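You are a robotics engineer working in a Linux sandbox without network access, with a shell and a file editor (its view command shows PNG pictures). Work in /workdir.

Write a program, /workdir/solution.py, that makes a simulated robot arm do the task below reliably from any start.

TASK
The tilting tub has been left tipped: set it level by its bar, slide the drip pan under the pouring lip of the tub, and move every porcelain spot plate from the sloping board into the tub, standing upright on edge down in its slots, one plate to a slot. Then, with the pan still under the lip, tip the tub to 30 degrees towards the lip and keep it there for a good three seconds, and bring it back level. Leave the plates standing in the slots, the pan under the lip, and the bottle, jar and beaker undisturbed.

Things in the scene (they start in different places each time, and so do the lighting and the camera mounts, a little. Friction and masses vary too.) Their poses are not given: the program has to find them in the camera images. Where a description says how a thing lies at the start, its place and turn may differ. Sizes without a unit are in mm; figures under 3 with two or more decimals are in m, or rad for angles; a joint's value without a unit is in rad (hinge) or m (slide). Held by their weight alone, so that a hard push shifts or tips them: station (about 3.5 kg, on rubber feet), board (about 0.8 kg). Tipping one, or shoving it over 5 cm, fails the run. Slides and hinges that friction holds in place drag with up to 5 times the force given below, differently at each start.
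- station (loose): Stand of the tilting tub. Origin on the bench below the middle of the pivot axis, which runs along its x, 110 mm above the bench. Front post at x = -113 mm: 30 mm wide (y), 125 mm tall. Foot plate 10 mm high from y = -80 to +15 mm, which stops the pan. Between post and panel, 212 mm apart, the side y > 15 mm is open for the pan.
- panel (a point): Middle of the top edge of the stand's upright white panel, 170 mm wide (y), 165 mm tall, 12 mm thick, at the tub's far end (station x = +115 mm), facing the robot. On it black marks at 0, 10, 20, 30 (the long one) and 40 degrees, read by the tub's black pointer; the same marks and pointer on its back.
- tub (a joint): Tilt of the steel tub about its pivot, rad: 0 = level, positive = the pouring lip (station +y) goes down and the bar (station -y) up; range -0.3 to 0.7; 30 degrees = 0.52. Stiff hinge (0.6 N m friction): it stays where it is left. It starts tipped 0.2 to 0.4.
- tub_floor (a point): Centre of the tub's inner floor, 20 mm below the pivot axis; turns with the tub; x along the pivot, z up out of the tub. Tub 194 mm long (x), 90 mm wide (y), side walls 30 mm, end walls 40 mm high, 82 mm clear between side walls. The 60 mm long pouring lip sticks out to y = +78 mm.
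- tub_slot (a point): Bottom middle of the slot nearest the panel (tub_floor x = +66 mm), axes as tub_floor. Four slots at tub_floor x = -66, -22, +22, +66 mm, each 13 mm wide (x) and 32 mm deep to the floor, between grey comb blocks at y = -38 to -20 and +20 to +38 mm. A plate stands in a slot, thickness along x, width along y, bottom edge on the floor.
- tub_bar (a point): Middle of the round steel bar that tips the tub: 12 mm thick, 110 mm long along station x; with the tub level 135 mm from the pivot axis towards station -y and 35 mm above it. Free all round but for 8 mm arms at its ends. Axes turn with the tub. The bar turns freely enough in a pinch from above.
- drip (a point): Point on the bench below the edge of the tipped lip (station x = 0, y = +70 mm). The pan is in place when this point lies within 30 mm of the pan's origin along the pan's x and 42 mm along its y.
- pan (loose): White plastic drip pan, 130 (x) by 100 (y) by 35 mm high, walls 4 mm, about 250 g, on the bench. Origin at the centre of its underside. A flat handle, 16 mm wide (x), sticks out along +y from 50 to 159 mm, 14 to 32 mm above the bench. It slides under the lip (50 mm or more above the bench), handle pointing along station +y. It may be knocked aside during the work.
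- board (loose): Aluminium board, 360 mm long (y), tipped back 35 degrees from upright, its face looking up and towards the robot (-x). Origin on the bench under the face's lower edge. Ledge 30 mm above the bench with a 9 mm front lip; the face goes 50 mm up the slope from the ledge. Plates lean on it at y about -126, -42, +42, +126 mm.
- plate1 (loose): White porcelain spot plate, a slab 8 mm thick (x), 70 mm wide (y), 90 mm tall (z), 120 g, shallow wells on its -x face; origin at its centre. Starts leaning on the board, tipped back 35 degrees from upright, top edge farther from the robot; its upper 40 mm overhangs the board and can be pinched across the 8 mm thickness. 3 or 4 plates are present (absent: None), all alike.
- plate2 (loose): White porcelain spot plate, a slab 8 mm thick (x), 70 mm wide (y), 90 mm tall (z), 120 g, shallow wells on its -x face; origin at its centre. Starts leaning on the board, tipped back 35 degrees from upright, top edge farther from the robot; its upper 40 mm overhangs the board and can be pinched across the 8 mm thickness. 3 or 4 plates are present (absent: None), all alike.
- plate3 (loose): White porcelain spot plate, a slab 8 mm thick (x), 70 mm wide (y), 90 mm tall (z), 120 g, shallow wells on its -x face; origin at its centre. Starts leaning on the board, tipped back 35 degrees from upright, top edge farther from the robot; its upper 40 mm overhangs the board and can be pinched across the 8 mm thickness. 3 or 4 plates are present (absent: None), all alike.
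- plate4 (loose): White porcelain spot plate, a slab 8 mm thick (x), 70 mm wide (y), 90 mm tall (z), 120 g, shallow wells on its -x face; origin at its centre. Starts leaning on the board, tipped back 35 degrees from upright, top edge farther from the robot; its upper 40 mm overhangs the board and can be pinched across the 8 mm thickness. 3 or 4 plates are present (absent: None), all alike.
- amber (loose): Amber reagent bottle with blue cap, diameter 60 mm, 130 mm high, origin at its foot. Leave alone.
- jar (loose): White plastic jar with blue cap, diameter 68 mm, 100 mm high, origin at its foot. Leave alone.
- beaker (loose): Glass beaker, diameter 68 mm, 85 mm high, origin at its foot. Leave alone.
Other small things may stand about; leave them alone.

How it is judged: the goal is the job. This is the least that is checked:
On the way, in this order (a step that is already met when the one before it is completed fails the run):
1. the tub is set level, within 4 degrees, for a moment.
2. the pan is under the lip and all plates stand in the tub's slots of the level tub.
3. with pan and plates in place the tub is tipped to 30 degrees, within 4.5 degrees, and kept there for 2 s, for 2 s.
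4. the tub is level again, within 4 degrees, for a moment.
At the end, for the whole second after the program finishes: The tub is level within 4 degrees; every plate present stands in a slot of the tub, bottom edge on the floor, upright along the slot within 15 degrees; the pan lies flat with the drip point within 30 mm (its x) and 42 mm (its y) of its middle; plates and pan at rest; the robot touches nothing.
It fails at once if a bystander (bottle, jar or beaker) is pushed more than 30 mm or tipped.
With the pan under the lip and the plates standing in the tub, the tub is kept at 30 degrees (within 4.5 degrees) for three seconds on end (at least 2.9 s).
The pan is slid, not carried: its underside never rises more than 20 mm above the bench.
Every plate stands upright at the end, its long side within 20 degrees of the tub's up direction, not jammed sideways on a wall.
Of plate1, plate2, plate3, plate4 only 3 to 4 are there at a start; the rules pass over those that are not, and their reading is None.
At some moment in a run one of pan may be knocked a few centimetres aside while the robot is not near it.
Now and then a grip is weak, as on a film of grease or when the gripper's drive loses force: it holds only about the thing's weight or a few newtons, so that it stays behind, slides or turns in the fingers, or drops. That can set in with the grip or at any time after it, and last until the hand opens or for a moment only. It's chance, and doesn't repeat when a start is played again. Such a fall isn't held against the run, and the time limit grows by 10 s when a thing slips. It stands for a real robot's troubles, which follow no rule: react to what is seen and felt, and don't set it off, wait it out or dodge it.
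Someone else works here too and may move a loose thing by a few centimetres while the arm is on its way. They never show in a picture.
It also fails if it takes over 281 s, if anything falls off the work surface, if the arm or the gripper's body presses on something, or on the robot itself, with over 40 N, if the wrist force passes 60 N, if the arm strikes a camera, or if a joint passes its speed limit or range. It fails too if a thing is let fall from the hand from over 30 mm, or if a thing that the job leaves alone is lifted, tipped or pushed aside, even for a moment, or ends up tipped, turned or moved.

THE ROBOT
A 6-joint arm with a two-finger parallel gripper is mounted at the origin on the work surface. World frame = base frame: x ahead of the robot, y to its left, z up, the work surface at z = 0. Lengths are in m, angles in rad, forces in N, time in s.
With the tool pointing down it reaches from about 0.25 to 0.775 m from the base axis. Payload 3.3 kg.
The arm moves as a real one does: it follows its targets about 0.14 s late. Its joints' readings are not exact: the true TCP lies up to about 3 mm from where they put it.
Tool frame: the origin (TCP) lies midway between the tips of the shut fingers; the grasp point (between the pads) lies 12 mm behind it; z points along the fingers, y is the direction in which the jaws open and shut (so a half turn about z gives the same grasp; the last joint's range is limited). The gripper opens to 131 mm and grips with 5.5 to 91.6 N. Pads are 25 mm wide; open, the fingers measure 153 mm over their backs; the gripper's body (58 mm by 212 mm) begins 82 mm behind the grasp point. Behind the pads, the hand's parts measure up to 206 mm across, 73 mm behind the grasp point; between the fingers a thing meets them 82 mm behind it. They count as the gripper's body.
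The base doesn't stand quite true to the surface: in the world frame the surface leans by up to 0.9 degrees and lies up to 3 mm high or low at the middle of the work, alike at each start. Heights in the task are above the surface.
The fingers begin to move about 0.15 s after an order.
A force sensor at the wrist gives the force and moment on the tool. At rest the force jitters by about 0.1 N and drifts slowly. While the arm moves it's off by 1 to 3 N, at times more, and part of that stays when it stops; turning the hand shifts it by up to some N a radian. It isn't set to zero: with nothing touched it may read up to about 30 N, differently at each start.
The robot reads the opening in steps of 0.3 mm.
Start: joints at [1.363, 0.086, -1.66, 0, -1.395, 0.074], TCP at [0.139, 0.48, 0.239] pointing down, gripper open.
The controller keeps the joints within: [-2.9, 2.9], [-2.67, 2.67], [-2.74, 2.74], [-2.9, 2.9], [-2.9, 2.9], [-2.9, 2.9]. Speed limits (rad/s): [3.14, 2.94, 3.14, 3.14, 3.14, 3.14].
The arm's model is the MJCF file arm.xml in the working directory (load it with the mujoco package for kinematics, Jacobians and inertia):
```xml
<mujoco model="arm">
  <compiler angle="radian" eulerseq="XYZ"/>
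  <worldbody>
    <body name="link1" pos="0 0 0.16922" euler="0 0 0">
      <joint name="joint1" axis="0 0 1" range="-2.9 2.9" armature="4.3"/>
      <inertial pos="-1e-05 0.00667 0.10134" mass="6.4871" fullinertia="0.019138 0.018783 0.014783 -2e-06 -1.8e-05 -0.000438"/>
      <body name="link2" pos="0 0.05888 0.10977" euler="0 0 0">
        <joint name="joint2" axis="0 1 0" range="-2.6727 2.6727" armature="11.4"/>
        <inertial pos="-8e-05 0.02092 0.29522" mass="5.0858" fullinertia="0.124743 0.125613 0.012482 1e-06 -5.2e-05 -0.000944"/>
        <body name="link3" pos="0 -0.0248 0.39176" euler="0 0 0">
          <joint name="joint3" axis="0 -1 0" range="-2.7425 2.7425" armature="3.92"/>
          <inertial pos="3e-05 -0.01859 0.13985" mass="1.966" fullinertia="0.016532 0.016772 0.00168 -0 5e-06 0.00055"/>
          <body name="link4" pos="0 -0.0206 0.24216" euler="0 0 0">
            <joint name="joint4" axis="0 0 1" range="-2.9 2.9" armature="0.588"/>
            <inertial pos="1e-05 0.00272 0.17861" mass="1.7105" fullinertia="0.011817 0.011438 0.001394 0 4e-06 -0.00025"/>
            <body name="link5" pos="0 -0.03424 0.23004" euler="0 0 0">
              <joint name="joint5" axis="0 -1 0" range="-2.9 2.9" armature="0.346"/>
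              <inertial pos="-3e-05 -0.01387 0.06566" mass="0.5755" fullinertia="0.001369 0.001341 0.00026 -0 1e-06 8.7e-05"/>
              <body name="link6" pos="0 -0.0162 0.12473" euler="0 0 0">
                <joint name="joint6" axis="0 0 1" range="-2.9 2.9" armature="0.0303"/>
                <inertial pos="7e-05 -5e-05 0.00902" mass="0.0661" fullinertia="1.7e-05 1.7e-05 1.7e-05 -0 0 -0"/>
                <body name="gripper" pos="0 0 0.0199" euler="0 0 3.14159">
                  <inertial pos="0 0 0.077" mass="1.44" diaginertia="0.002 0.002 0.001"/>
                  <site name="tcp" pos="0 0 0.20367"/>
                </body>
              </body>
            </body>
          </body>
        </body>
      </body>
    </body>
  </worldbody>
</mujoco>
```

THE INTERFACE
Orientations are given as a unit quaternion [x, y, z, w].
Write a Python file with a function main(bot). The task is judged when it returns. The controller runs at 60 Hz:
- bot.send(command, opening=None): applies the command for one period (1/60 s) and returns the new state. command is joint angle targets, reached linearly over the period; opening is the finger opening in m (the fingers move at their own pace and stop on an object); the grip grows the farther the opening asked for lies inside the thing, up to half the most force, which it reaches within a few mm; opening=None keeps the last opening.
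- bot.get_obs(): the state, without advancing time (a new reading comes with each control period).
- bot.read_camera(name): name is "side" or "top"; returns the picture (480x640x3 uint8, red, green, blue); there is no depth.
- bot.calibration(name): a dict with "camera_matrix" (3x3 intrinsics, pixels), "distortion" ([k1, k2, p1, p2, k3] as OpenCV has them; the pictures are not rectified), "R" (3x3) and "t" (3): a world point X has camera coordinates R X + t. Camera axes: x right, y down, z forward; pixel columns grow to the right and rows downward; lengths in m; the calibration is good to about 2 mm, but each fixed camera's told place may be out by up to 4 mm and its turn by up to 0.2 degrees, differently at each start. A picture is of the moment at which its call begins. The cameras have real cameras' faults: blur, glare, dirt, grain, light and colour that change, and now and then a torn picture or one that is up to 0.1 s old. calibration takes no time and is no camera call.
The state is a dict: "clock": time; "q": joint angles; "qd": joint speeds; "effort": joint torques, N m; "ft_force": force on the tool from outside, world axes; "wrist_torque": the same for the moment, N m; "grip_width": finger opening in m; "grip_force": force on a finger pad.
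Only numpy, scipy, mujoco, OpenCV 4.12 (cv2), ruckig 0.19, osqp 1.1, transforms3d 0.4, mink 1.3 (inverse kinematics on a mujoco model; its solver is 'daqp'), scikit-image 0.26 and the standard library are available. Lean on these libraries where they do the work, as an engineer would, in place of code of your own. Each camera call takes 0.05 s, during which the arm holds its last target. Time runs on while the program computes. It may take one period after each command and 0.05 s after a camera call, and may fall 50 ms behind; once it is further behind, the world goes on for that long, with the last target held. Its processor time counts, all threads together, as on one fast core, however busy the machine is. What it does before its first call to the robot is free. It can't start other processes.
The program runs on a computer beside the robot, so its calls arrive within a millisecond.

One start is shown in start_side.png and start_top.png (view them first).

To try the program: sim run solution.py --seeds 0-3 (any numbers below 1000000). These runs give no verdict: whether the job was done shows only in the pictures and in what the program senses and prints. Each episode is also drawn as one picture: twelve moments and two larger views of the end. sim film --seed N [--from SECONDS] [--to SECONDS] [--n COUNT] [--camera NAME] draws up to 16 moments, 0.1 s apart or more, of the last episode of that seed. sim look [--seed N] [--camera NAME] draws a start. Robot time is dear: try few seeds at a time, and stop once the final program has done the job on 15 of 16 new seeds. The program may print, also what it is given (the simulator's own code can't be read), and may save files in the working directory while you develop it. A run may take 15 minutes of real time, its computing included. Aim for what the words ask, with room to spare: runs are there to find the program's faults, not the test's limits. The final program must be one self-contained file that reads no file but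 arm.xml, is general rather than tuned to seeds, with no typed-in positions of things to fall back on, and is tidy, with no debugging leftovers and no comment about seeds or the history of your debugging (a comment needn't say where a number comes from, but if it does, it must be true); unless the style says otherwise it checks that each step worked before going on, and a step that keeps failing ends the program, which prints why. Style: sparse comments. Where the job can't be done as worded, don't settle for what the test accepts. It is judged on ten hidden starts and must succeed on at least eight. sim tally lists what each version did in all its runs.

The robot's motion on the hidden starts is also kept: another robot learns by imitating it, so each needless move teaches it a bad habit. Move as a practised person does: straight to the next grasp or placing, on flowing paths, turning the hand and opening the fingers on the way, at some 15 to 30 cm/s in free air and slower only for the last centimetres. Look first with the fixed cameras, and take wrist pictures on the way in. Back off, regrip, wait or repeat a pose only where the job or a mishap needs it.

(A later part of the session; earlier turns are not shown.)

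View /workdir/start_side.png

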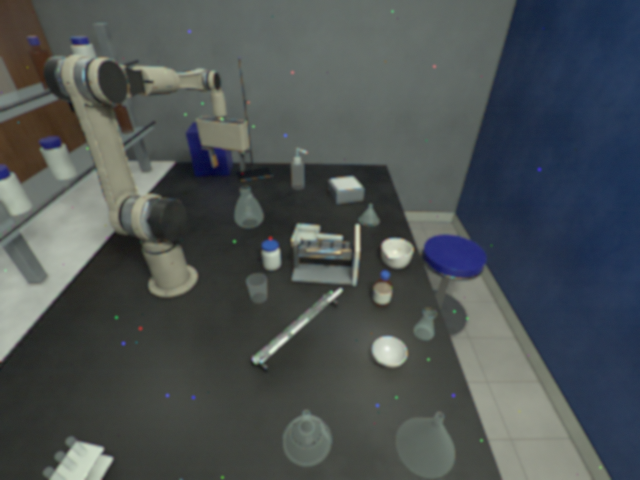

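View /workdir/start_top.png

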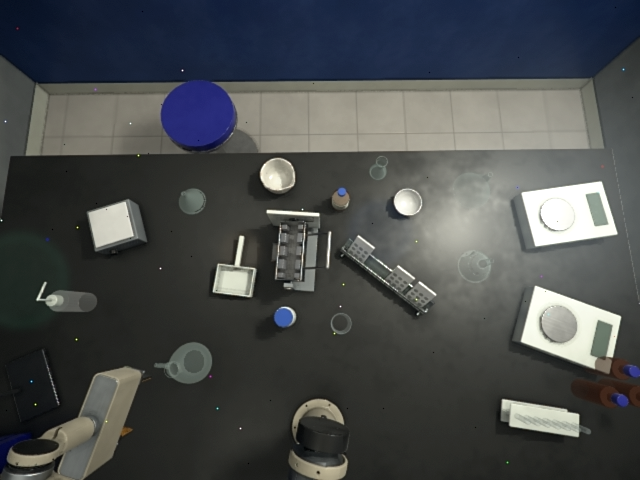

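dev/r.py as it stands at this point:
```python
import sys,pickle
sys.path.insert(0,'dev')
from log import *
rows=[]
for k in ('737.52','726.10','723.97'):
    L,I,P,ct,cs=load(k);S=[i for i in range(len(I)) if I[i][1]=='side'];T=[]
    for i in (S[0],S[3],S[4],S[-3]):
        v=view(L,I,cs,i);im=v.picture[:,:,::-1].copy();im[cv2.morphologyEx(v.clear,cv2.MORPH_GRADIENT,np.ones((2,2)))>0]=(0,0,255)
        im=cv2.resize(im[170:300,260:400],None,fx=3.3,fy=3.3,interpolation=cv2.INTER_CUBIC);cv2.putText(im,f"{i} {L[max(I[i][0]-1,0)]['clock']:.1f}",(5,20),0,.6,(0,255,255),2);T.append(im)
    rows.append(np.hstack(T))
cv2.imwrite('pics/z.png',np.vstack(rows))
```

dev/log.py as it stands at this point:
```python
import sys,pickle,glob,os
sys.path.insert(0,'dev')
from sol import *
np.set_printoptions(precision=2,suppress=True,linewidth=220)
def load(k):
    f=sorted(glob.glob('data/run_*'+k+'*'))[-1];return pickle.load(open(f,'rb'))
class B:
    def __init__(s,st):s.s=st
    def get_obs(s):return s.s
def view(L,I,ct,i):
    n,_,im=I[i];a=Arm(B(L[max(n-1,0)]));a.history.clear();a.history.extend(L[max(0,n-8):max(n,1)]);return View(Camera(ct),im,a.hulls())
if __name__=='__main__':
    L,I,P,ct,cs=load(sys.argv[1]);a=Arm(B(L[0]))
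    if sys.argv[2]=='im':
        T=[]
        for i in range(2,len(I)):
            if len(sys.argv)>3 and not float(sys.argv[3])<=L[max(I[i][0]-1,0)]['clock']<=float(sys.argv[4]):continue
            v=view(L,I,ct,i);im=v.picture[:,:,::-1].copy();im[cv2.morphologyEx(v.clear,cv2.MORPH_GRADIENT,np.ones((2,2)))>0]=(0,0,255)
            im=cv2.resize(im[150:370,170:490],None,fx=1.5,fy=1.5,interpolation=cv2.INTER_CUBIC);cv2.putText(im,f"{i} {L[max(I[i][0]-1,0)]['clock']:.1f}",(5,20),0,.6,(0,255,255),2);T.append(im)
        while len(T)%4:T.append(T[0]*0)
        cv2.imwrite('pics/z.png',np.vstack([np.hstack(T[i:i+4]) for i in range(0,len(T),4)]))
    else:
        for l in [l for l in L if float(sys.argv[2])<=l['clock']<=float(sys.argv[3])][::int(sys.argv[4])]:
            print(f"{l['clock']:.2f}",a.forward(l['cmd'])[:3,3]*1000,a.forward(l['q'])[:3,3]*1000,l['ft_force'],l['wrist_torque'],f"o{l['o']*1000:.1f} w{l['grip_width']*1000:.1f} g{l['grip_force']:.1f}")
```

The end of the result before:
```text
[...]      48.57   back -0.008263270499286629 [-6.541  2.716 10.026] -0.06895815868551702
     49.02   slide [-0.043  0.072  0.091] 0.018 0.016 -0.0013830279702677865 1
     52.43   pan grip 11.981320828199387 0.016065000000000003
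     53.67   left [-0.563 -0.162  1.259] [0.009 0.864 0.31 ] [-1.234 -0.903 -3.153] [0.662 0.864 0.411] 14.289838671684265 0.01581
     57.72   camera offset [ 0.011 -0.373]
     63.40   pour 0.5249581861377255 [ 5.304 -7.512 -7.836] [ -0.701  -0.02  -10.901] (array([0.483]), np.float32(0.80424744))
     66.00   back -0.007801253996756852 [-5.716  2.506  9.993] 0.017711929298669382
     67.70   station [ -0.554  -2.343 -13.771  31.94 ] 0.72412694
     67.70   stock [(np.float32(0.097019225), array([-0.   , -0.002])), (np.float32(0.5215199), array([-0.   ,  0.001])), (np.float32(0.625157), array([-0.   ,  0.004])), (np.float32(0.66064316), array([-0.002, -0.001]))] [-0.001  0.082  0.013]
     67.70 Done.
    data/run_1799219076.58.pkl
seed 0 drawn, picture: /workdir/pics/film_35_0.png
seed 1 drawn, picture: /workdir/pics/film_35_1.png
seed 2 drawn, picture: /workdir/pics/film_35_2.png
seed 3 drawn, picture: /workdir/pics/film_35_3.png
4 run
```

```bash
cd /workdir; python dev/log.py 101.77 23.5 28.8 4; python - <<'E'
import sys
sys.path.insert(0,'dev')
from log import *
L,I,P,ct,cs=load('101.77');T=[]
for n,c,im in I:
    t=L[max(n-1,0)]['clock']
    if (c=='top' and (22.5<t<23.5 or 31.5<t<32.5 or t>69.85)) or (c=='side' and 19<t<41):
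        b=im[195:295,235:335] if c=='top' else im[175:275,280:380]
        im=cv2.resize(b[:,:,::-1],None,fx=5,fy=5,interpolation=cv2.INTER_CUBIC);cv2.putText(im,f"{t:.1f}",(5,20),0,.6,(0,255,255),2);T.append(im)
while len(T)%4:T.append(T[0]*0)
cv2.imwrite('pics/z.png',np.vstack([np.hstack(T[i:i+4]) for i in range(0,len(T),4)]))
E
```

View /workdir/pics/z.png

```text
23.51 [ 496.03 -293.48   82.3 ] [ 495.89 -293.43   82.11] [-0.45 -2.01 -7.01] [-0.41 -0.44 -0.02] o8.0 w15.6 g0.0
23.57 [ 496.03 -293.48   82.3 ] [ 495.91 -293.43   82.14] [-0.34 -2.07 -6.96] [-0.42 -0.43 -0.02] o6.0 w13.0 g0.0
23.64 [ 496.03 -293.48   82.3 ] [ 495.94 -293.44   82.16] [-0.41 -2.07 -7.13] [-0.43 -0.43 -0.02] o6.0 w10.2 g0.0
23.71 [ 496.03 -293.48   82.3 ] [ 495.97 -293.46   82.18] [-0.67 -1.58 -7.48] [-0.5  -0.49 -0.04] o6.0 w7.9 g42.1
23.77 [ 495.99 -293.47   82.2 ] [ 495.98 -293.46   82.18] [-0.28 -2.08 -7.98] [-0.54 -0.53 -0.01] o6.0 w7.9 g45.8
23.84 [ 496.16 -293.65   82.6 ] [ 495.98 -293.47   82.18] [-0.31 -2.26 -7.93] [-0.54 -0.54 -0.02] o6.0 w7.9 g45.8
23.91 [ 496.86 -294.38   84.24] [ 496.05 -293.51   82.25] [-0.57 -2.   -8.51] [-0.54 -0.54 -0.02] o6.0 w7.9 g45.8
23.98 [ 498.2  -295.77   87.37] [ 496.3  -293.71   83.24] [-0.84 -2.15 -9.02] [-0.56 -0.55 -0.02] o6.0 w7.9 g45.8
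24.04 [ 499.8  -297.44   91.35] [ 497.1  -294.49   85.67] [-0.65 -2.16 -8.92] [-0.55 -0.54 -0.02] o6.0 w7.9 g45.8
24.11 [ 501.12 -298.78   96.13] [ 498.51 -295.93   88.86] [-0.04 -1.83 -8.29] [-0.55 -0.52 -0.01] o6.0 w7.9 g45.8
24.18 [ 501.88 -299.42  102.67] [ 500.35 -297.38   91.52] [ 1.71 -3.14 -8.57] [-0.67 -0.72 -0.05] o6.0 w7.9 g45.8
24.24 [ 502.04 -299.47  111.22] [ 501.01 -297.99   94.29] [ 0.22 -1.75 -9.14] [-0.5  -0.59 -0.06] o6.0 w7.9 g45.8
24.31 [ 501.84 -299.24  121.05] [ 501.66 -300.09   98.37] [ -0.22  -2.9  -10.03] [-0.45 -0.45  0.  ] o6.0 w7.9 g45.8
24.38 [ 501.61 -298.57  131.93] [ 501.42 -301.35  105.84] [ -0.14  -3.31 -10.14] [-0.59 -0.52 -0.01] o6.0 w7.9 g45.8
24.44 [ 501.76 -296.64  144.54] [ 500.33 -300.81  117.56] [-1.06 -2.6  -9.84] [-0.42 -0.4  -0.  ] o6.0 w7.9 g45.8
24.51 [ 502.4  -292.15  159.15] [ 499.27 -299.05  131.99] [-1.47 -2.56 -8.02] [-0.32 -0.28 -0.01] o6.0 w7.9 g18.5
24.57 [ 503.51 -284.23  174.55] [ 499.42 -296.53  146.93] [-2.58 -1.86 -7.36] [-0.17 -0.04  0.02] o6.0 w7.9 g16.4
24.64 [ 505.04 -273.16  189.03] [ 502.51 -293.49  160.41] [ 1.3  -4.47 -7.62] [-0.44 -0.41 -0.02] o6.0 w7.9 g16.3
24.71 [ 506.88 -259.8   201.7 ] [ 503.77 -286.93  173.51] [-1.34 -4.16 -9.21] [-0.38 -0.27  0.01] o6.0 w7.9 g16.3
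24.77 [ 508.93 -244.86  212.53] [ 505.45 -277.62  186.66] [ 0.29 -3.04 -8.54] [-0.4  -0.27  0.01] o6.0 w7.9 g16.3
24.84 [ 511.11 -228.85  221.74] [ 507.7  -265.19  198.95] [-0.68 -1.97 -7.92] [-0.34 -0.28 -0.01] o6.0 w7.9 g16.3
24.91 [ 513.39 -212.12  229.59] [ 510.01 -250.51  209.98] [-0.61 -1.64 -8.06] [-0.29 -0.28 -0.03] o6.0 w7.9 g16.3
24.98 [ 515.73 -194.89  236.26] [ 511.59 -234.31  219.87] [-0.19 -1.37 -8.29] [-0.28 -0.3  -0.02] o6.0 w7.9 g16.3
25.04 [ 518.12 -177.3   241.92] [ 512.59 -216.85  228.6 ] [-1.9  -1.44 -8.34] [-0.21 -0.19 -0.01] o6.0 w7.9 g16.3
25.11 [ 520.53 -159.45  246.7 ] [ 515.16 -199.16  235.59] [-0.67 -2.81 -8.97] [-0.22 -0.25 -0.02] o6.0 w7.9 g16.3
25.18 [ 522.98 -141.41  250.69] [ 517.93 -180.9   241.48] [ 0.43 -1.38 -7.93] [-0.18 -0.24 -0.03] o6.0 w7.9 g16.3
25.24 [ 525.44 -123.23  253.96] [ 520.42 -162.84  246.45] [ 0.7  -2.54 -8.27] [-0.15 -0.23 -0.03] o6.0 w7.9 g16.3
25.31 [ 527.91 -104.94  256.56] [ 522.85 -144.91  250.6 ] [-0.23 -1.76 -9.04] [-0.15 -0.19 -0.01] o6.0 w7.9 g16.3
25.38 [530.39 -86.58 258.53] [ 525.34 -126.76  253.99] [-1.11 -1.79 -8.07] [-0.13 -0.18 -0.03] o6.0 w7.9 g16.3
25.44 [532.88 -68.16 259.89] [ 527.85 -108.46  256.71] [-0.19 -2.4  -8.78] [-0.1  -0.16 -0.04] o6.0 w7.9 g16.3
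25.51 [535.38 -49.71 260.66] [530.37 -90.11 258.76] [-0.79 -2.3  -7.24] [-0.09 -0.14 -0.02] o6.0 w7.9 g16.3
25.57 [537.88 -31.24 260.82] [532.89 -71.71 260.21] [-0.46 -2.52 -7.3 ] [-0.06 -0.12 -0.02] o6.0 w7.9 g16.3
25.64 [540.38 -12.78 260.37] [535.42 -53.29 261.04] [ 0.16 -1.36 -7.01] [-0.05 -0.1  -0.03] o6.0 w7.9 g16.3
25.71 [542.87   5.65 259.25] [537.96 -34.84 261.27] [-0.63 -2.22 -6.83] [-0.03 -0.08 -0.02] o6.0 w7.9 g16.3
25.77 [545.35  24.02 257.4 ] [540.5  -16.41 260.86] [-0.4  -2.32 -7.62] [-0.01 -0.05 -0.03] o6.0 w7.9 g16.3
25.84 [547.82  42.3  254.72] [543.04   1.99 259.79] [-0.82 -1.89 -7.96] [ 0.   -0.02 -0.03] o6.0 w7.9 g16.3
25.91 [550.27  60.39 251.04] [545.57  20.33 257.99] [-0.   -2.54 -8.5 ] [ 0.01  0.   -0.03] o6.0 w7.9 g16.3
25.98 [552.66  78.14 246.08] [548.09  38.57 255.36] [ 0.05 -2.78 -8.58] [ 0.04  0.03 -0.04] o6.0 w7.9 g16.3
26.04 [554.92  94.97 239.51] [550.59  56.62 251.87] [-1.13 -1.09 -8.28] [ 0.04  0.04 -0.03] o6.0 w7.9 g16.3
26.11 [556.82 109.43 231.37] [553.05  74.25 248.5 ] [-0.61 -2.22 -6.82] [ 0.09  0.08 -0.02] o6.0 w7.9 g16.3
26.18 [558.15 119.8  222.39] [555.44  90.81 243.69] [-0.75 -1.16 -8.12] [ 0.15  0.08 -0.02] o6.0 w7.9 g16.3
26.24 [558.88 125.57 213.97] [557.38 105.07 236.49] [-0.91 -0.47 -7.57] [ 0.19  0.08 -0.03] o6.0 w7.9 g16.3
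26.36 [559.15 127.88 208.04] [559.19 120.74 220.81] [ 0.3  -0.11 -9.53] [ 0.21  0.06 -0.02] o6.0 w7.9 g16.3
26.43 [559.22 128.48 205.05] [558.87 124.14 213.79] [-0.13 -1.   -8.83] [ 0.11  0.12 -0.04] o6.0 w7.9 g16.3
26.49 [559.23 128.56 202.96] [558.95 125.81 209.2 ] [-0.24 -1.29 -8.44] [ 0.09  0.1  -0.02] o6.0 w7.9 g16.3
26.56 [559.23 128.56 200.  ] [559.22 126.72 206.24] [-0.25 -1.85 -8.28] [ 0.08  0.1  -0.03] o6.0 w7.9 g16.3
26.62 [559.23 128.56 196.45] [559.51 127.25 203.84] [-0.02 -1.72 -7.6 ] [ 0.06  0.1  -0.04] o6.0 w7.9 g16.3
26.69 [559.23 128.56 192.86] [559.72 127.61 201.01] [ 0.03 -1.68 -7.86] [ 0.06  0.1  -0.04] o6.0 w7.9 g16.3
26.76 [559.23 128.56 189.5 ] [559.65 127.86 197.5 ] [-0.02 -1.95 -7.8 ] [ 0.06  0.1  -0.03] o6.0 w7.9 g16.3
26.82 [559.23 128.56 186.85] [559.44 128.04 193.68] [-0.24 -1.88 -7.51] [ 0.05  0.1  -0.03] o6.0 w7.9 g16.3
26.89 [559.23 128.56 184.99] [559.2  128.17 190.11] [-0.   -1.93 -8.39] [ 0.06  0.11 -0.02] o6.0 w7.9 g16.3
26.96 [559.23 128.56 183.48] [559.05 128.27 187.25] [-0.57 -1.96 -8.63] [ 0.06  0.1  -0.03] o6.0 w7.9 g16.3
27.02 [559.23 128.56 182.  ] [559.05 128.36 185.18] [-0.31 -1.79 -8.62] [ 0.06  0.11 -0.03] o6.0 w7.9 g16.3
27.09 [559.23 128.56 180.52] [559.17 128.46 183.63] [-0.24 -1.66 -8.31] [ 0.06  0.11 -0.03] o6.0 w7.9 g16.3
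27.16 [559.23 128.56 179.  ] [559.29 128.54 182.23] [ 0.03 -1.73 -7.98] [ 0.07  0.1  -0.02] o6.0 w7.9 g16.3
27.23 [559.23 128.56 177.07] [559.33 128.58 180.78] [ 0.22 -1.97 -8.49] [ 0.06  0.11 -0.02] o6.0 w7.9 g16.3
27.29 [559.23 128.56 174.2 ] [559.36 128.6  179.16] [-0.25 -1.82 -8.06] [ 0.06  0.1  -0.03] o6.0 w7.9 g16.3
27.36 [559.24 128.56 170.49] [559.47 128.68 177.13] [-0.44 -0.79 -6.83] [ 0.16  0.11 -0.02] o6.0 w7.9 g16.3
27.43 [559.6  128.71 175.98] [559.86 128.73 175.15] [-2.61 -0.05  9.02] [-0.15  0.69 -0.11] o6.0 w7.9 g45.8
27.49 [559.6  128.71 176.01] [560.04 128.71 174.73] [-1.81 -0.14  8.09] [-0.09  0.65 -0.1 ] o6.0 w7.9 g45.8
27.56 [559.6  128.71 176.46] [560.02 128.76 174.72] [-2.02 -0.67  7.8 ] [-0.19  0.62 -0.11] o6.0 w7.9 g45.8
27.62 [559.63 128.71 177.8 ] [560.02 128.77 174.72] [-1.9  -0.65  7.78] [-0.23  0.62 -0.11] o6.0 w7.9 g45.8
27.69 [559.94 128.65 179.45] [560.02 128.77 174.72] [-2.02 -0.65  7.65] [-0.23  0.63 -0.1 ] o6.0 w7.9 g45.8
27.76 [560.85 128.47 180.22] [559.94 128.74 175.02] [-0.28 -1.52 -0.39] [-0.19  0.13 -0.03] o6.0 w7.9 g45.8
27.82 [561.96 128.26 180.1 ] [559.83 128.71 175.64] [-0.38 -1.79 -8.24] [ 0.08  0.09 -0.03] o6.0 w7.9 g45.8
27.89 [562.58 128.14 179.89] [559.86 128.69 176.86] [-0.67 -2.03 -7.81] [ 0.06  0.15 -0.03] o6.0 w7.9 g45.8
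27.96 [562.69 128.12 179.84] [560.89 128.99 178.14] [-0.08 -1.62 -8.1 ] [ 0.06  0.1  -0.02] o6.0 w7.9 g45.8
28.02 [562.69 128.12 179.84] [561.57 129.21 178.82] [-2.   -1.5  -8.24] [0.12 0.66 0.03] o6.0 w7.9 g45.8
28.09 [562.69 128.12 179.67] [561.64 129.22 178.9 ] [-2.22 -1.51 -8.35] [0.08 0.68 0.02] o6.0 w7.9 g45.8
28.16 [562.69 128.12 179.02] [561.69 129.24 178.92] [-2.54 -1.82 -8.59] [0.04 0.76 0.03] o6.0 w7.9 g45.8
28.23 [562.69 128.12 177.56] [561.72 129.24 178.88] [-2.57 -1.43 -7.59] [0.11 0.82 0.04] o6.0 w7.9 g45.8
28.29 [562.7  128.12 175.  ] [561.73 129.03 178.68] [-2.91 -1.07 -7.47] [0.28 0.86 0.05] o6.0 w7.9 g45.8
28.36 [562.7  128.12 171.46] [561.73 128.68 178.12] [-3.37 -1.38 -7.13] [0.21 0.92 0.05] o6.0 w7.9 g45.8
28.43 [562.7  128.12 167.5 ] [562.29 128.55 176.81] [-7.08 -1.03 -5.52] [0.3  2.14 0.15] o6.0 w7.9 g45.9
28.49 [562.33 128.52 175.43] [562.6  128.78 174.26] [-8.88  4.31 14.32] [0.68 2.62 0.19] o6.0 w7.9 g46.1
28.61 [562.33 128.52 175.43] [562.55 128.77 173.69] [-8.42  1.89  6.74] [0.33 2.53 0.2 ] o20.0 w7.9 g46.0
28.68 [562.33 128.52 175.43] [562.49 128.65 173.91] [ 3.53 -1.02 -5.96] [ 0.14 -0.22 -0.01] o20.0 w8.7 g0.0
28.74 [562.33 128.52 175.45] [562.52 128.66 173.97] [-0.23 -1.93 -7.  ] [ 0.05  0.13 -0.03] o20.0 w16.6 g0.0
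```

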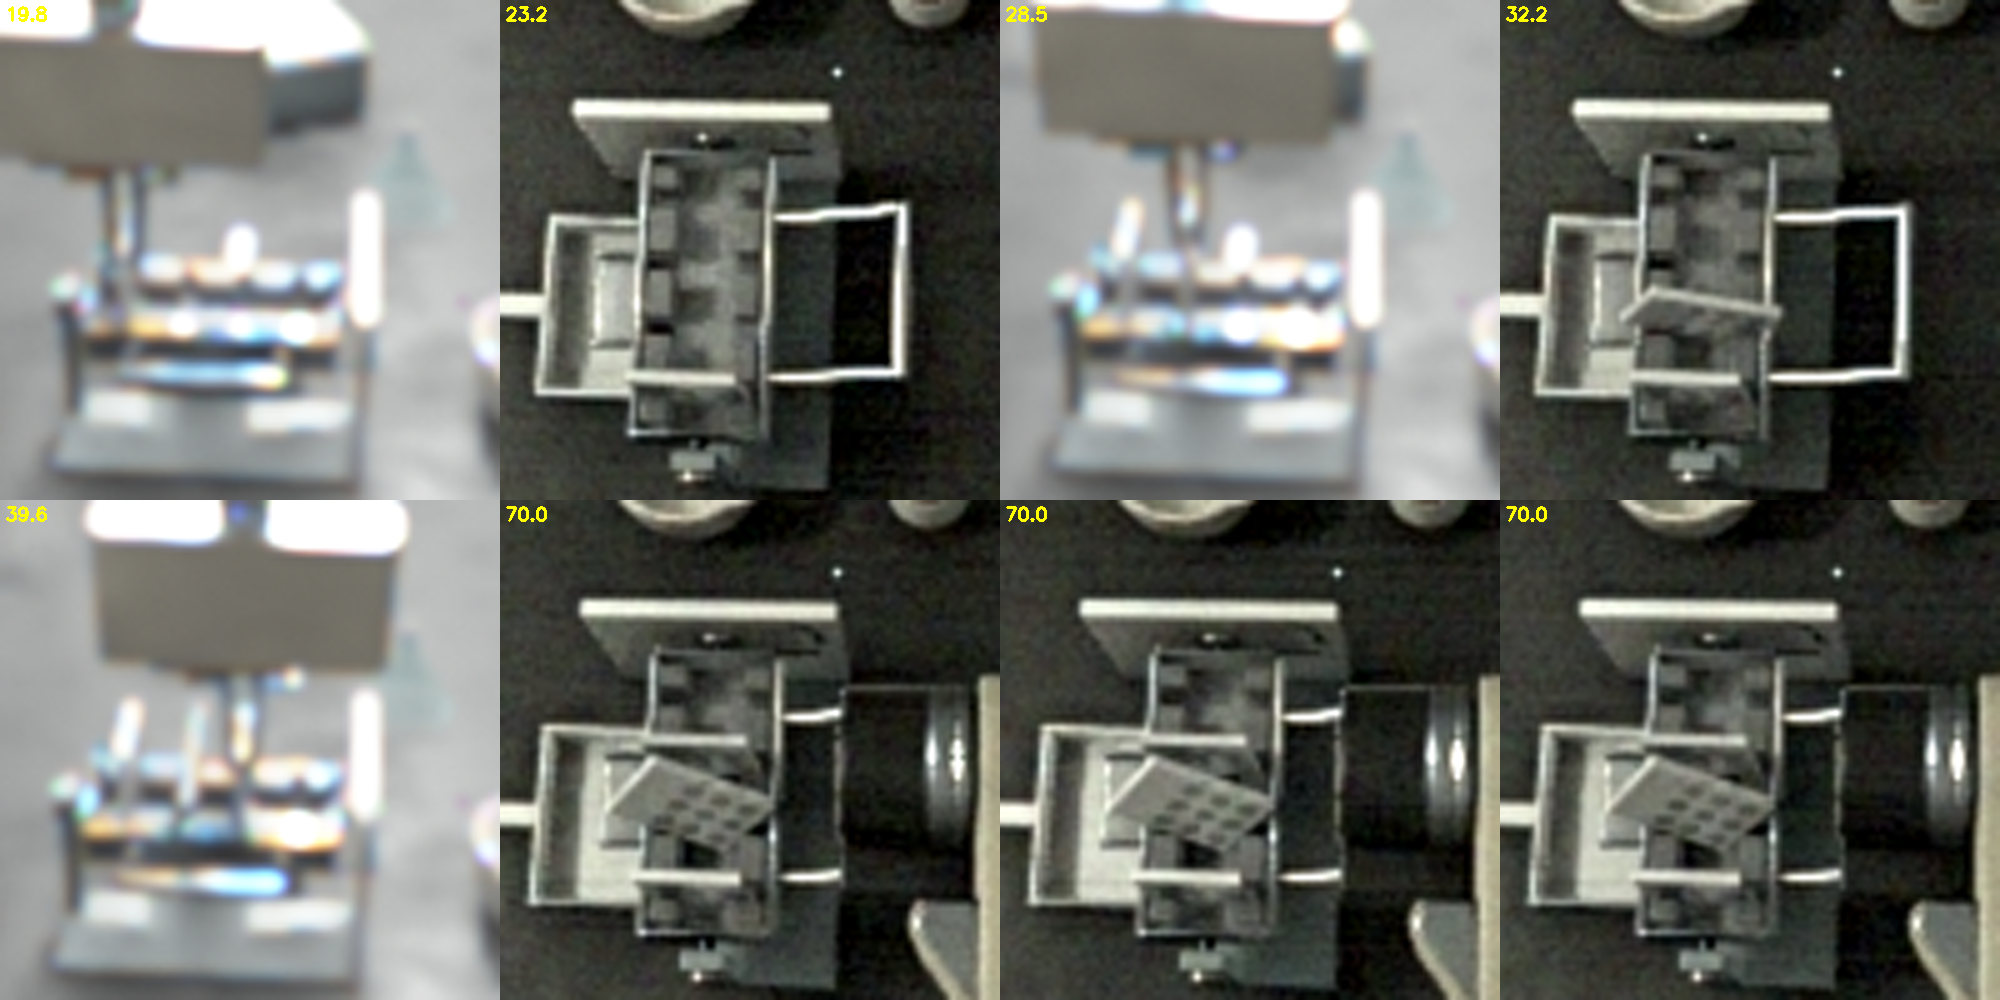

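```bash
cd /workdir; cat > dev/weak.py <<'E'
import pickle,glob,sys,numpy as np
for f in sorted(glob.glob('data/run_*'))[-int(sys.argv[1]):]:
    L=pickle.load(open(f,'rb'))[0];g=np.array([l['grip_force'] for l in L]);o=np.array([l['o'] or 1 for l in L]);w=np.array([l['grip_width'] for l in L]);t=np.array([l['clock'] for l in L])
    hard=(np.abs(o-.006)<1e-6)|(np.abs(o-.007)<1e-6);hard=np.convolve(hard,np.ones(15))[:len(o)]>=15
    bad=hard&(g<40);idx=np.flatnonzero(bad)
    print(f,[(round(t[s[0]],1),round(t[s[-1]],1),round(float(np.median(g[s])),1),round(w[s[-1]]*1000,1)) for s in np.split(idx,np.flatnonzero(np.diff(idx)>1)+1) if len(s)>2])
E
python dev/weak.py 9
cat > dev/r.py <<'E'
import sys
sys.path.insert(0,'dev')
from log import *
for k in ('079.48','078.97','101.77','076.58'):
    L,I,P,ct,cs=load(k);a=Arm(B(L[0]))
    for t,p in P:
        if p[0]=='  insert':
            i=[j for j,l in enumerate(L) if l['clock']<=t][-1];r=L[i-25:i-12];n=L[i-1:i+1]
            F,M=[np.mean([l[c] for l in n],0)-np.median([l[c] for l in r],0) for c in('ft_force','wrist_torque')]
            o=[]
            for Lz in (.2,.26,.29): o.append((np.array([-M[1]-Lz*F[0],M[0]-Lz*F[1]])/F[2]*1000).round(0))
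            print(k,round(t,1),p[1],p[2],F,o)
L,I,ct,cs=pickle.load(open('data/probe.pkl','rb'))
print((L[530]['wrist_torque']-L[500]['wrist_torque'])/(L[530]['ft_force']-L[500]['ft_force'])[[1,0,2]])
E
python dev/r.py
```

```text
data/run_1799218558.97.pkl []
data/run_1799218679.48.pkl []
data/run_1799218723.97.pkl []
data/run_1799218726.10.pkl []
data/run_1799218737.52.pkl []
data/run_1799219076.58.pkl []
data/run_1799219078.97.pkl []
data/run_1799219079.48.pkl [(np.float64(17.9), np.float64(18.0), 11.8, np.float64(7.9))]
data/run_1799219101.77.pkl [(np.float64(24.5), np.float64(27.4), 16.3, np.float64(7.9))]
Traceback (most recent call last):
  File "/workdir/dev/r.py", line 7, in <module>
    if p[0]=='  insert':
       ^^^^^^^^^^^^^^^^
ValueError: The truth value of an array with more than one element is ambiguous. Use a.any() or a.all()
```

```bash
cd /workdir; sed -i "s/if p\[0\]=='  insert'/if str(p[0])=='  insert'/" dev/r.py; python dev/r.py; python dev/log.py 079.48 17.7 18.2 1
```

```text
079.48 18.7 0 [ 0.27  0.04 36.82] [-2.61  2.55 20.21] [array([-16., -27.]), array([ -8., -35.]), array([ -4., -39.])]
079.48 19.9 0.0035 [ 4.81  0.83 37.08] [-2.76  4.12 23.41] [array([-15., -18.]), array([ -8., -28.]), array([ -4., -34.])]
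079.48 22.0 -0.0035 [-3.53  0.48  5.03] [-2.83  3.26 24.16] [array([-17., -22.]), array([-10., -30.]), array([ -6., -34.])]
079.48 30.1 0 [ 0.2   0.5  -1.27] [-2.97  1.58 18.12] [array([-15.,  -3.]), array([-5., -8.]), array([  0., -11.])]
079.48 38.7 0 [ 0.18  0.51 -1.64] [-2.93  1.89 16.38] [array([-13.,  -8.]), array([ -2., -14.]), array([  3., -18.])]
079.48 48.0 0 [ 0.17  0.52 -1.75] [-1.95  1.82 15.29] [array([-19.,  -9.]), array([-11., -16.]), array([ -7., -20.])]
078.97 19.6 0 [ 0.3   0.41 -1.07] [-3.81  1.5  21.39] [array([-10.,  -2.]), array([ 1., -7.]), array([ 6., -9.])]
078.97 27.9 0 [ 0.28  0.43 -1.44] [-3.19  1.78 20.07] [array([-12.,  -5.]), array([ -2., -10.]), array([  3., -13.])]
078.97 36.5 0 [ 0.28  0.43 -1.15] [-2.54  1.49 17.99] [array([-15.,  -4.]), array([-6., -9.]), array([ -2., -12.])]
078.97 45.8 0 [ 0.32  0.41 -1.05] [-2.32  1.18 15.53] [array([-11.,  -8.]), array([ -2., -12.]), array([  3., -14.])]
101.77 19.8 0 [0.32 0.38 1.49] [-1.63 -0.23 14.17] [array([-6., 22.]), array([ 0., 23.]), array([ 4., 24.])]
101.77 27.4 0 [ 0.76  0.25 24.84] [-2.16  1.77 16.78] [array([ -8., -32.]), array([ -0., -38.]), array([  3., -41.])]
101.77 28.5 0.0035 [ 3.38  0.64 23.77] [-6.19  4.49 19.87] [array([-30., -25.]), array([-12., -39.]), array([ -2., -46.])]
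101.77 36.4 0 [ 0.23 -0.37 34.28] [-2.08 -1.   12.38] [array([-7., 29.]), array([ 3., 33.]), array([ 8., 36.])]
101.77 37.6 0.0035 [ 4.28  0.73 34.34] [-2.63 -2.44 19.83] [array([ 2., 27.]), array([ 9., 35.]), array([13., 38.])]
101.77 39.6 -0.0035 [-3.56  0.44  2.66] [-1.33 -1.6  11.03] [array([-5., 26.]), array([ 2., 34.]), array([ 6., 39.])]
076.58 20.1 0 [0.28 0.37 0.68] [-3.55  1.86 19.3 ] [array([-10.,  -2.]), array([ 1., -7.]), array([  6., -10.])]
076.58 28.0 0 [0.29 0.46 0.3 ] [-2.65  1.96 19.11] [array([-14.,  -6.]), array([ -5., -12.]), array([ -1., -15.])]
076.58 37.1 0 [0.28 0.43 0.73] [-2.58  1.4  16.35] [array([-16.,  -6.]), array([ -6., -12.]), array([ -2., -14.])]
[ 0.35 -0.22 -0.  ]
17.70 [517.38 107.13 244.22] [523.74  67.6  252.79] [ 1.01  4.76 -8.5 ] [ 0.11 -0.27 -0.07] o6.0 w7.9 g45.7
17.72 [516.76 111.42 242.74] [523.1   72.16 252.16] [ 0.71  5.48 -8.5 ] [ 0.1  -0.25 -0.06] o6.0 w7.9 g45.7
17.73 [516.16 115.61 241.13] [522.46  76.71 251.44] [ 1.61  5.43 -8.55] [ 0.1  -0.25 -0.06] o6.0 w7.9 g45.7
17.75 [515.57 119.68 239.4 ] [521.83  81.24 250.64] [ 2.14  4.85 -8.66] [ 0.12 -0.24 -0.07] o6.0 w7.9 g45.7
17.77 [515.   123.59 237.56] [521.2   85.75 249.75] [ 1.81  5.16 -8.98] [ 0.13 -0.23 -0.07] o6.0 w7.9 g45.7
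17.78 [514.45 127.31 235.61] [520.56  90.22 248.75] [ 1.79  5.   -8.38] [ 0.14 -0.21 -0.05] o6.0 w7.9 g45.7
17.80 [513.94 130.82 233.56] [519.94  94.65 247.66] [ 2.72  4.78 -7.42] [ 0.15 -0.2  -0.06] o6.0 w7.9 g45.7
17.82 [513.45 134.09 231.42] [519.31  99.03 246.46] [ 2.52  4.75 -8.3 ] [ 0.19 -0.19 -0.06] o6.0 w7.9 g45.7
17.83 [513.01 137.09 229.21] [518.69 103.33 245.14] [ 2.55  5.88 -7.92] [ 0.19 -0.18 -0.06] o6.0 w7.9 g45.7
17.85 [512.6  139.8  226.96] [518.07 107.55 243.72] [ 2.77  6.23 -8.58] [ 0.2  -0.17 -0.06] o6.0 w7.9 g45.7
17.87 [512.24 142.21 224.69] [517.46 111.66 242.19] [ 2.63  6.67 -8.52] [ 0.22 -0.18 -0.04] o6.0 w7.9 g34.3
17.88 [511.92 144.31 222.42] [516.86 115.65 240.56] [ 2.6   6.59 -8.42] [ 0.22 -0.16 -0.06] o6.0 w7.9 g19.3
17.90 [511.65 146.12 220.17] [516.27 119.46 238.81] [ 2.21  6.92 -8.7 ] [ 0.24 -0.15 -0.04] o6.0 w7.9 g11.8
17.92 [511.41 147.64 217.99] [515.7  123.11 236.96] [ 2.33  7.15 -8.42] [ 0.26 -0.14 -0.05] o6.0 w7.9 g9.2
17.93 [511.22 148.9  215.9 ] [515.15 126.56 235.03] [ 1.63  6.96 -7.74] [ 0.26 -0.14 -0.06] o6.0 w7.9 g8.2
17.95 [511.06 149.91 213.94] [514.62 129.79 233.1 ] [ 1.64  7.85 -8.79] [ 0.28 -0.12 -0.05] o6.0 w7.9 g7.7
17.97 [510.94 150.7  212.15] [514.14 132.79 231.28] [ 2.2   8.77 -8.89] [ 0.38 -0.16 -0.05] o6.0 w7.9 g37.3
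17.98 [510.84 151.31 210.55] [513.69 135.54 229.53] [ 0.69  7.27 -9.05] [ 0.3  -0.12 -0.04] o6.0 w7.9 g45.8
18.05 [510.76 151.76 209.17] [512.37 143.86 222.68] [ 1.49  6.41 -9.12] [ 0.31 -0.12 -0.06] o6.0 w7.9 g45.8
18.07 [510.71 152.09 208.  ] [512.16 145.24 221.06] [ 1.76  7.06 -9.4 ] [ 0.31 -0.12 -0.06] o6.0 w7.9 g45.8
18.08 [510.67 152.32 207.03] [511.96 146.35 219.53] [ 2.11  6.51 -9.59] [ 0.29 -0.11 -0.06] o6.0 w7.9 g45.8
18.10 [510.64 152.47 206.24] [511.8  147.24 218.1 ] [ 1.38  5.66 -9.45] [ 0.25 -0.12 -0.05] o6.0 w7.9 g45.8
18.12 [510.62 152.57 205.59] [511.69 147.96 216.74] [ 1.96  5.82 -9.54] [ 0.23 -0.12 -0.06] o6.0 w7.9 g45.8
18.13 [510.61 152.63 205.04] [511.61 148.55 215.45] [ 1.38  5.42 -9.44] [ 0.21 -0.12 -0.05] o6.0 w7.9 g45.8
18.15 [510.61 152.67 204.53] [511.57 149.05 214.22] [ 1.55  5.32 -9.53] [ 0.21 -0.13 -0.05] o6.0 w7.9 g45.8
18.17 [510.6  152.69 204.04] [511.55 149.46 213.05] [ 2.11  5.15 -9.63] [ 0.21 -0.14 -0.05] o6.0 w7.9 g45.8
18.18 [510.6  152.7  203.53] [511.54 149.81 211.93] [ 1.85  4.66 -9.73] [ 0.19 -0.13 -0.06] o6.0 w7.9 g45.8
18.20 [510.6  152.7  202.96] [511.52 150.12 210.86] [ 1.91  4.53 -9.79] [ 0.19 -0.14 -0.05] o6.0 w7.9 g45.8
```

```bash
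cd /workdir; cat > dev/t2.py <<'E'

def truth(j):
    arm=j.arm;arm.opening=0;o=[];th=j.station[3]
    for y in (-.029,.029):
        p=apply(tub_pose(j.station),(0,y,.012));H=lambda h:pose(p+h*Z,rot(Z,j.station[2]))@DOWN
        j.travel(H(.03));arm.move(H(.012),.05);arm.settle()
        try:
            with arm.feeling(3): arm.move(H(-.02),.006,.006)
        except Contact: pass
        o.append(apply(inv(planar(j.station)),arm.here[:3,3]));arm.move(H(.03),.08)
    return np.arctan2(o[0][2]-o[1][2],o[1][1]-o[0][1]),(o[0][2]+o[1][2])/2
def cam(j):
    j.travel(pose(apply(planar(j.station), (-0.08, -0.32, 0.24)), rot(Z, j.station[2] - 0.9)) @ DOWN,end=0.02);j.arm.settle()
    v=j.look(pictures=3);j.check_station(v);return v.fit(j.loaded_station,j.station,STATION_STEPS,rounds=8)
def _main(bot):
    j=Job(bot);j.survey();arm=j.arm;j.press_level();print('cam',cam(j));print('truth',truth(j))
    j.correct_camera=lambda o:print('y off',o*1000,arm.force)
    for k in range(2):
        j.grip_bar();z0=arm.here[2,3];th=j.station[3];goal=(POUR,0)[k]
        need=(bar_position(j.station,goal)-bar_position(j.station,th))[2]+.006*(goal-th)
        j.swing(lambda:(z0+need-arm.here[2,3])/.12);arm.wait(.4);j.station[3]=goal
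        def f(): return j.look().fit(lambda v: j.loaded_station(np.r_[j.station[:3], v]), [goal], np.array([.025]),rounds=7)
        print('felt',j.tilt_felt(),'dz err',(z0+need-arm.here[2,3])*1000,arm.force,f());arm.wait(2);print(j.tilt_felt(),f())
        arm.release(.036);arm.move(shift(z=.04)@arm.aim,.1);print('cam',cam(j));print('truth',truth(j))
E
cat dev/sol.py dev/tail.py dev/t2.py > dev/try2.py; sim run dev/try2.py --seeds 1-4 | grep -v "press\|drawn"
```

```text
seed 1: ran (53.88 s, 0.54 s of it while the program computed)
  peaks (forces smoothed over 0.04 s; joint_speed as a share of its limit): {'wrist_N': 15.09, 'joint_speed': 0.6}; upsets: ['pan knocked at 39.9 s']
  printed:
      6.49 cam (array([0.515, 0.195, 0.132, 0.009]), np.float32(0.7681758))
     15.43 truth (np.float64(-0.0008729517579730421), np.float64(0.12218764180197009))
     18.31 y off [ 0.478 -3.554] [-1.595 -1.702 -3.22 ]
     21.36 felt 0.46965651209345743 dz err -0.04451316712827946 [-6.905 -7.337 -8.383] (array([0.528]), np.float32(0.7586329))
     23.41 0.46966239961213846 (array([0.528]), np.float32(0.762103))
     25.66 cam (array([0.516, 0.193, 0.132, 0.527]), np.float32(0.80714446))
     34.06 truth (np.float64(0.5271988186632599), np.float64(0.12369935806819887))
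     36.98 y off [ 0.516 -3.84 ] [-3.222 -3.011 -1.196]
     39.31 felt -0.22415380287350228 dz err 0.47186440570975985 [-6.61  -0.712 10.162] (array([-0.]), np.float32(0.7435478))
     41.36 -0.22385344484588815 (array([-0.007]), np.float32(0.7046253))
     43.59 cam (array([0.516, 0.195, 0.126, 0.006]), np.float32(0.7576398))
     52.51 truth (np.float64(-0.0029983838667584422), np.float64(0.12220589709934745))
    data/run_1799219559.07.pkl
seed 2: ran (37.63 s, 0.47 s of it while the program computed)
  peaks (forces smoothed over 0.04 s; joint_speed as a share of its limit): {'wrist_N': 16.76, 'joint_speed': 0.61}; upsets: ['station was moved 19 mm at 8.5 s']
  printed:
      6.79 cam (array([ 0.572,  0.141, -0.126,  0.008]), np.float32(0.7690757))
     15.71 truth (np.float64(-0.0031186319912976865), np.float64(0.12221604613389395))
     16.88 the station has been moved (side) [ 0.589  0.126 -0.128  0.   ]
     18.99 y off [0.075 0.578] [-1.628  7.56  -0.651]
     21.59 felt 0.5358016333736768 dz err -0.09301353261834122 [-6.015 -5.67  -6.494] (array([0.549]), np.float32(0.7324046))
     23.64 0.5357841646583386 (array([0.547]), np.float32(0.7389662))
     25.91 cam (array([ 0.588,  0.127, -0.132,  0.529]), np.float32(0.81450903))
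     33.86 truth (np.float64(0.5319209633368744), np.float64(0.1249846116875935))
     35.06 the station has been moved (side) [ 0.587  0.136 -0.128  0.524]
    Traceback (most recent call last):
      File "/workdir/dev/try2.py", line 1198, in main
        try: _main(r)
             ~~~~~^^^
      File "/workdir/dev/try2.py", line 1220, in _main
        j.grip_bar();z0=arm.here[2,3];th=j.station[3];goal=(POUR,0)[k]
        ~~~~~~~~~~^^
      File "/workdir/dev/try2.py", line 911, in grip_bar
        arm.wait(0.25)
        ~~~~~~~~^^^^^^
      File "/workdir/dev/try2.py", line 579, in wait
        self.tick()
        ~~~~~~~~~^^
      File "/workdir/dev/try2.py", line 574, in tick
        check()
        ~~~~~^^
      File "/workdir/dev/try2.py", line 566, in check
        raise Contact('the hand met something')
    program.Contact: the hand met something
    
    data/run_1799219543.80.pkl
seed 3: ran (54.08 s, 0.53 s of it while the program computed)
  peaks (forces smoothed over 0.04 s; joint_speed as a share of its limit): {'wrist_N': 12.21, 'joint_speed': 0.6}; upsets: ['station was moved 25 mm at 2.8 s', 'pan knocked at 39.0 s']
  printed:
      3.43 the station has been moved (side) [0.54  0.114 0.024 0.227]
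      7.17 cam (array([0.541, 0.112, 0.026, 0.025]), np.float32(0.80737))
     16.08 truth (np.float64(0.0003537201706591531), np.float64(0.1222529865794732))
     18.97 y off [-0.013  0.544] [-0.52   9.088  1.398]
     21.78 felt 0.5444215940360757 dz err 0.08435632572947882 [ 1.596 -7.7   -8.475] (array([0.521]), np.float32(0.8364647))
     23.83 0.5444398834693369 (array([0.521]), np.float32(0.8297197))
     26.12 cam (array([0.541, 0.112, 0.016, 0.527]), np.float32(0.8199979))
     34.07 truth (np.float64(0.5288385093173967), np.float64(0.12496943463993997))
     36.98 y off [-0.013  0.548] [-0.784  5.613  1.79 ]
     39.55 felt 0.005376543057075522 dz err 0.3081478689604955 [-4.767  3.163 10.64 ] (array([0.027]), np.float32(0.7347931))
     41.60 0.005501222699131503 (array([0.027]), np.float32(0.7326676))
     43.85 cam (array([0.541, 0.112, 0.019, 0.012]), np.float32(0.8065964))
     52.70 truth (np.float64(-0.02842827170115873), np.float64(0.12239082890703726))
    data/run_1799219555.61.pkl
seed 4: ran (53.72 s, 0.47 s of it while the program computed)
  peaks (forces smoothed over 0.04 s; joint_speed as a share of its limit): {'wrist_N': 11.42, 'joint_speed': 0.61}
  printed:
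      6.90 cam (array([ 0.58 ,  0.104, -0.131,  0.019]), np.float32(0.7374327))
     15.80 truth (np.float64(-0.000782993732916536), np.float64(0.12227505836898775))
     18.68 y off [0.013 0.099] [-1.542  3.309 -0.719]
     21.35 felt 0.5297581045258504 dz err -0.018091928933233747 [-5.016 -6.413 -7.354] (array([0.533]), np.float32(0.8091008))
     23.40 0.529829415484365 (array([0.533]), np.float32(0.8035351))
     25.67 cam (array([ 0.58 ,  0.103, -0.132,  0.53 ]), np.float32(0.76731277))
     33.68 truth (np.float64(0.5283383854524673), np.float64(0.12478631029342163))
     36.60 y off [0.037 0.287] [-1.662  2.637  0.921]
     39.17 felt -0.0023706778876727563 dz err 0.3421044465832801 [-4.705  3.311  9.88 ] (array([0.014]), np.float32(0.7433872))
     41.22 -0.0024434920059490106 (array([0.013]), np.float32(0.7360084))
     43.45 cam (array([ 0.58 ,  0.104, -0.135,  0.026]), np.float32(0.74359137))
     52.35 truth (np.float64(-0.004851547908390852), np.float64(0.12228095413768011))
    data/run_1799219556.48.pkl
4 run
```

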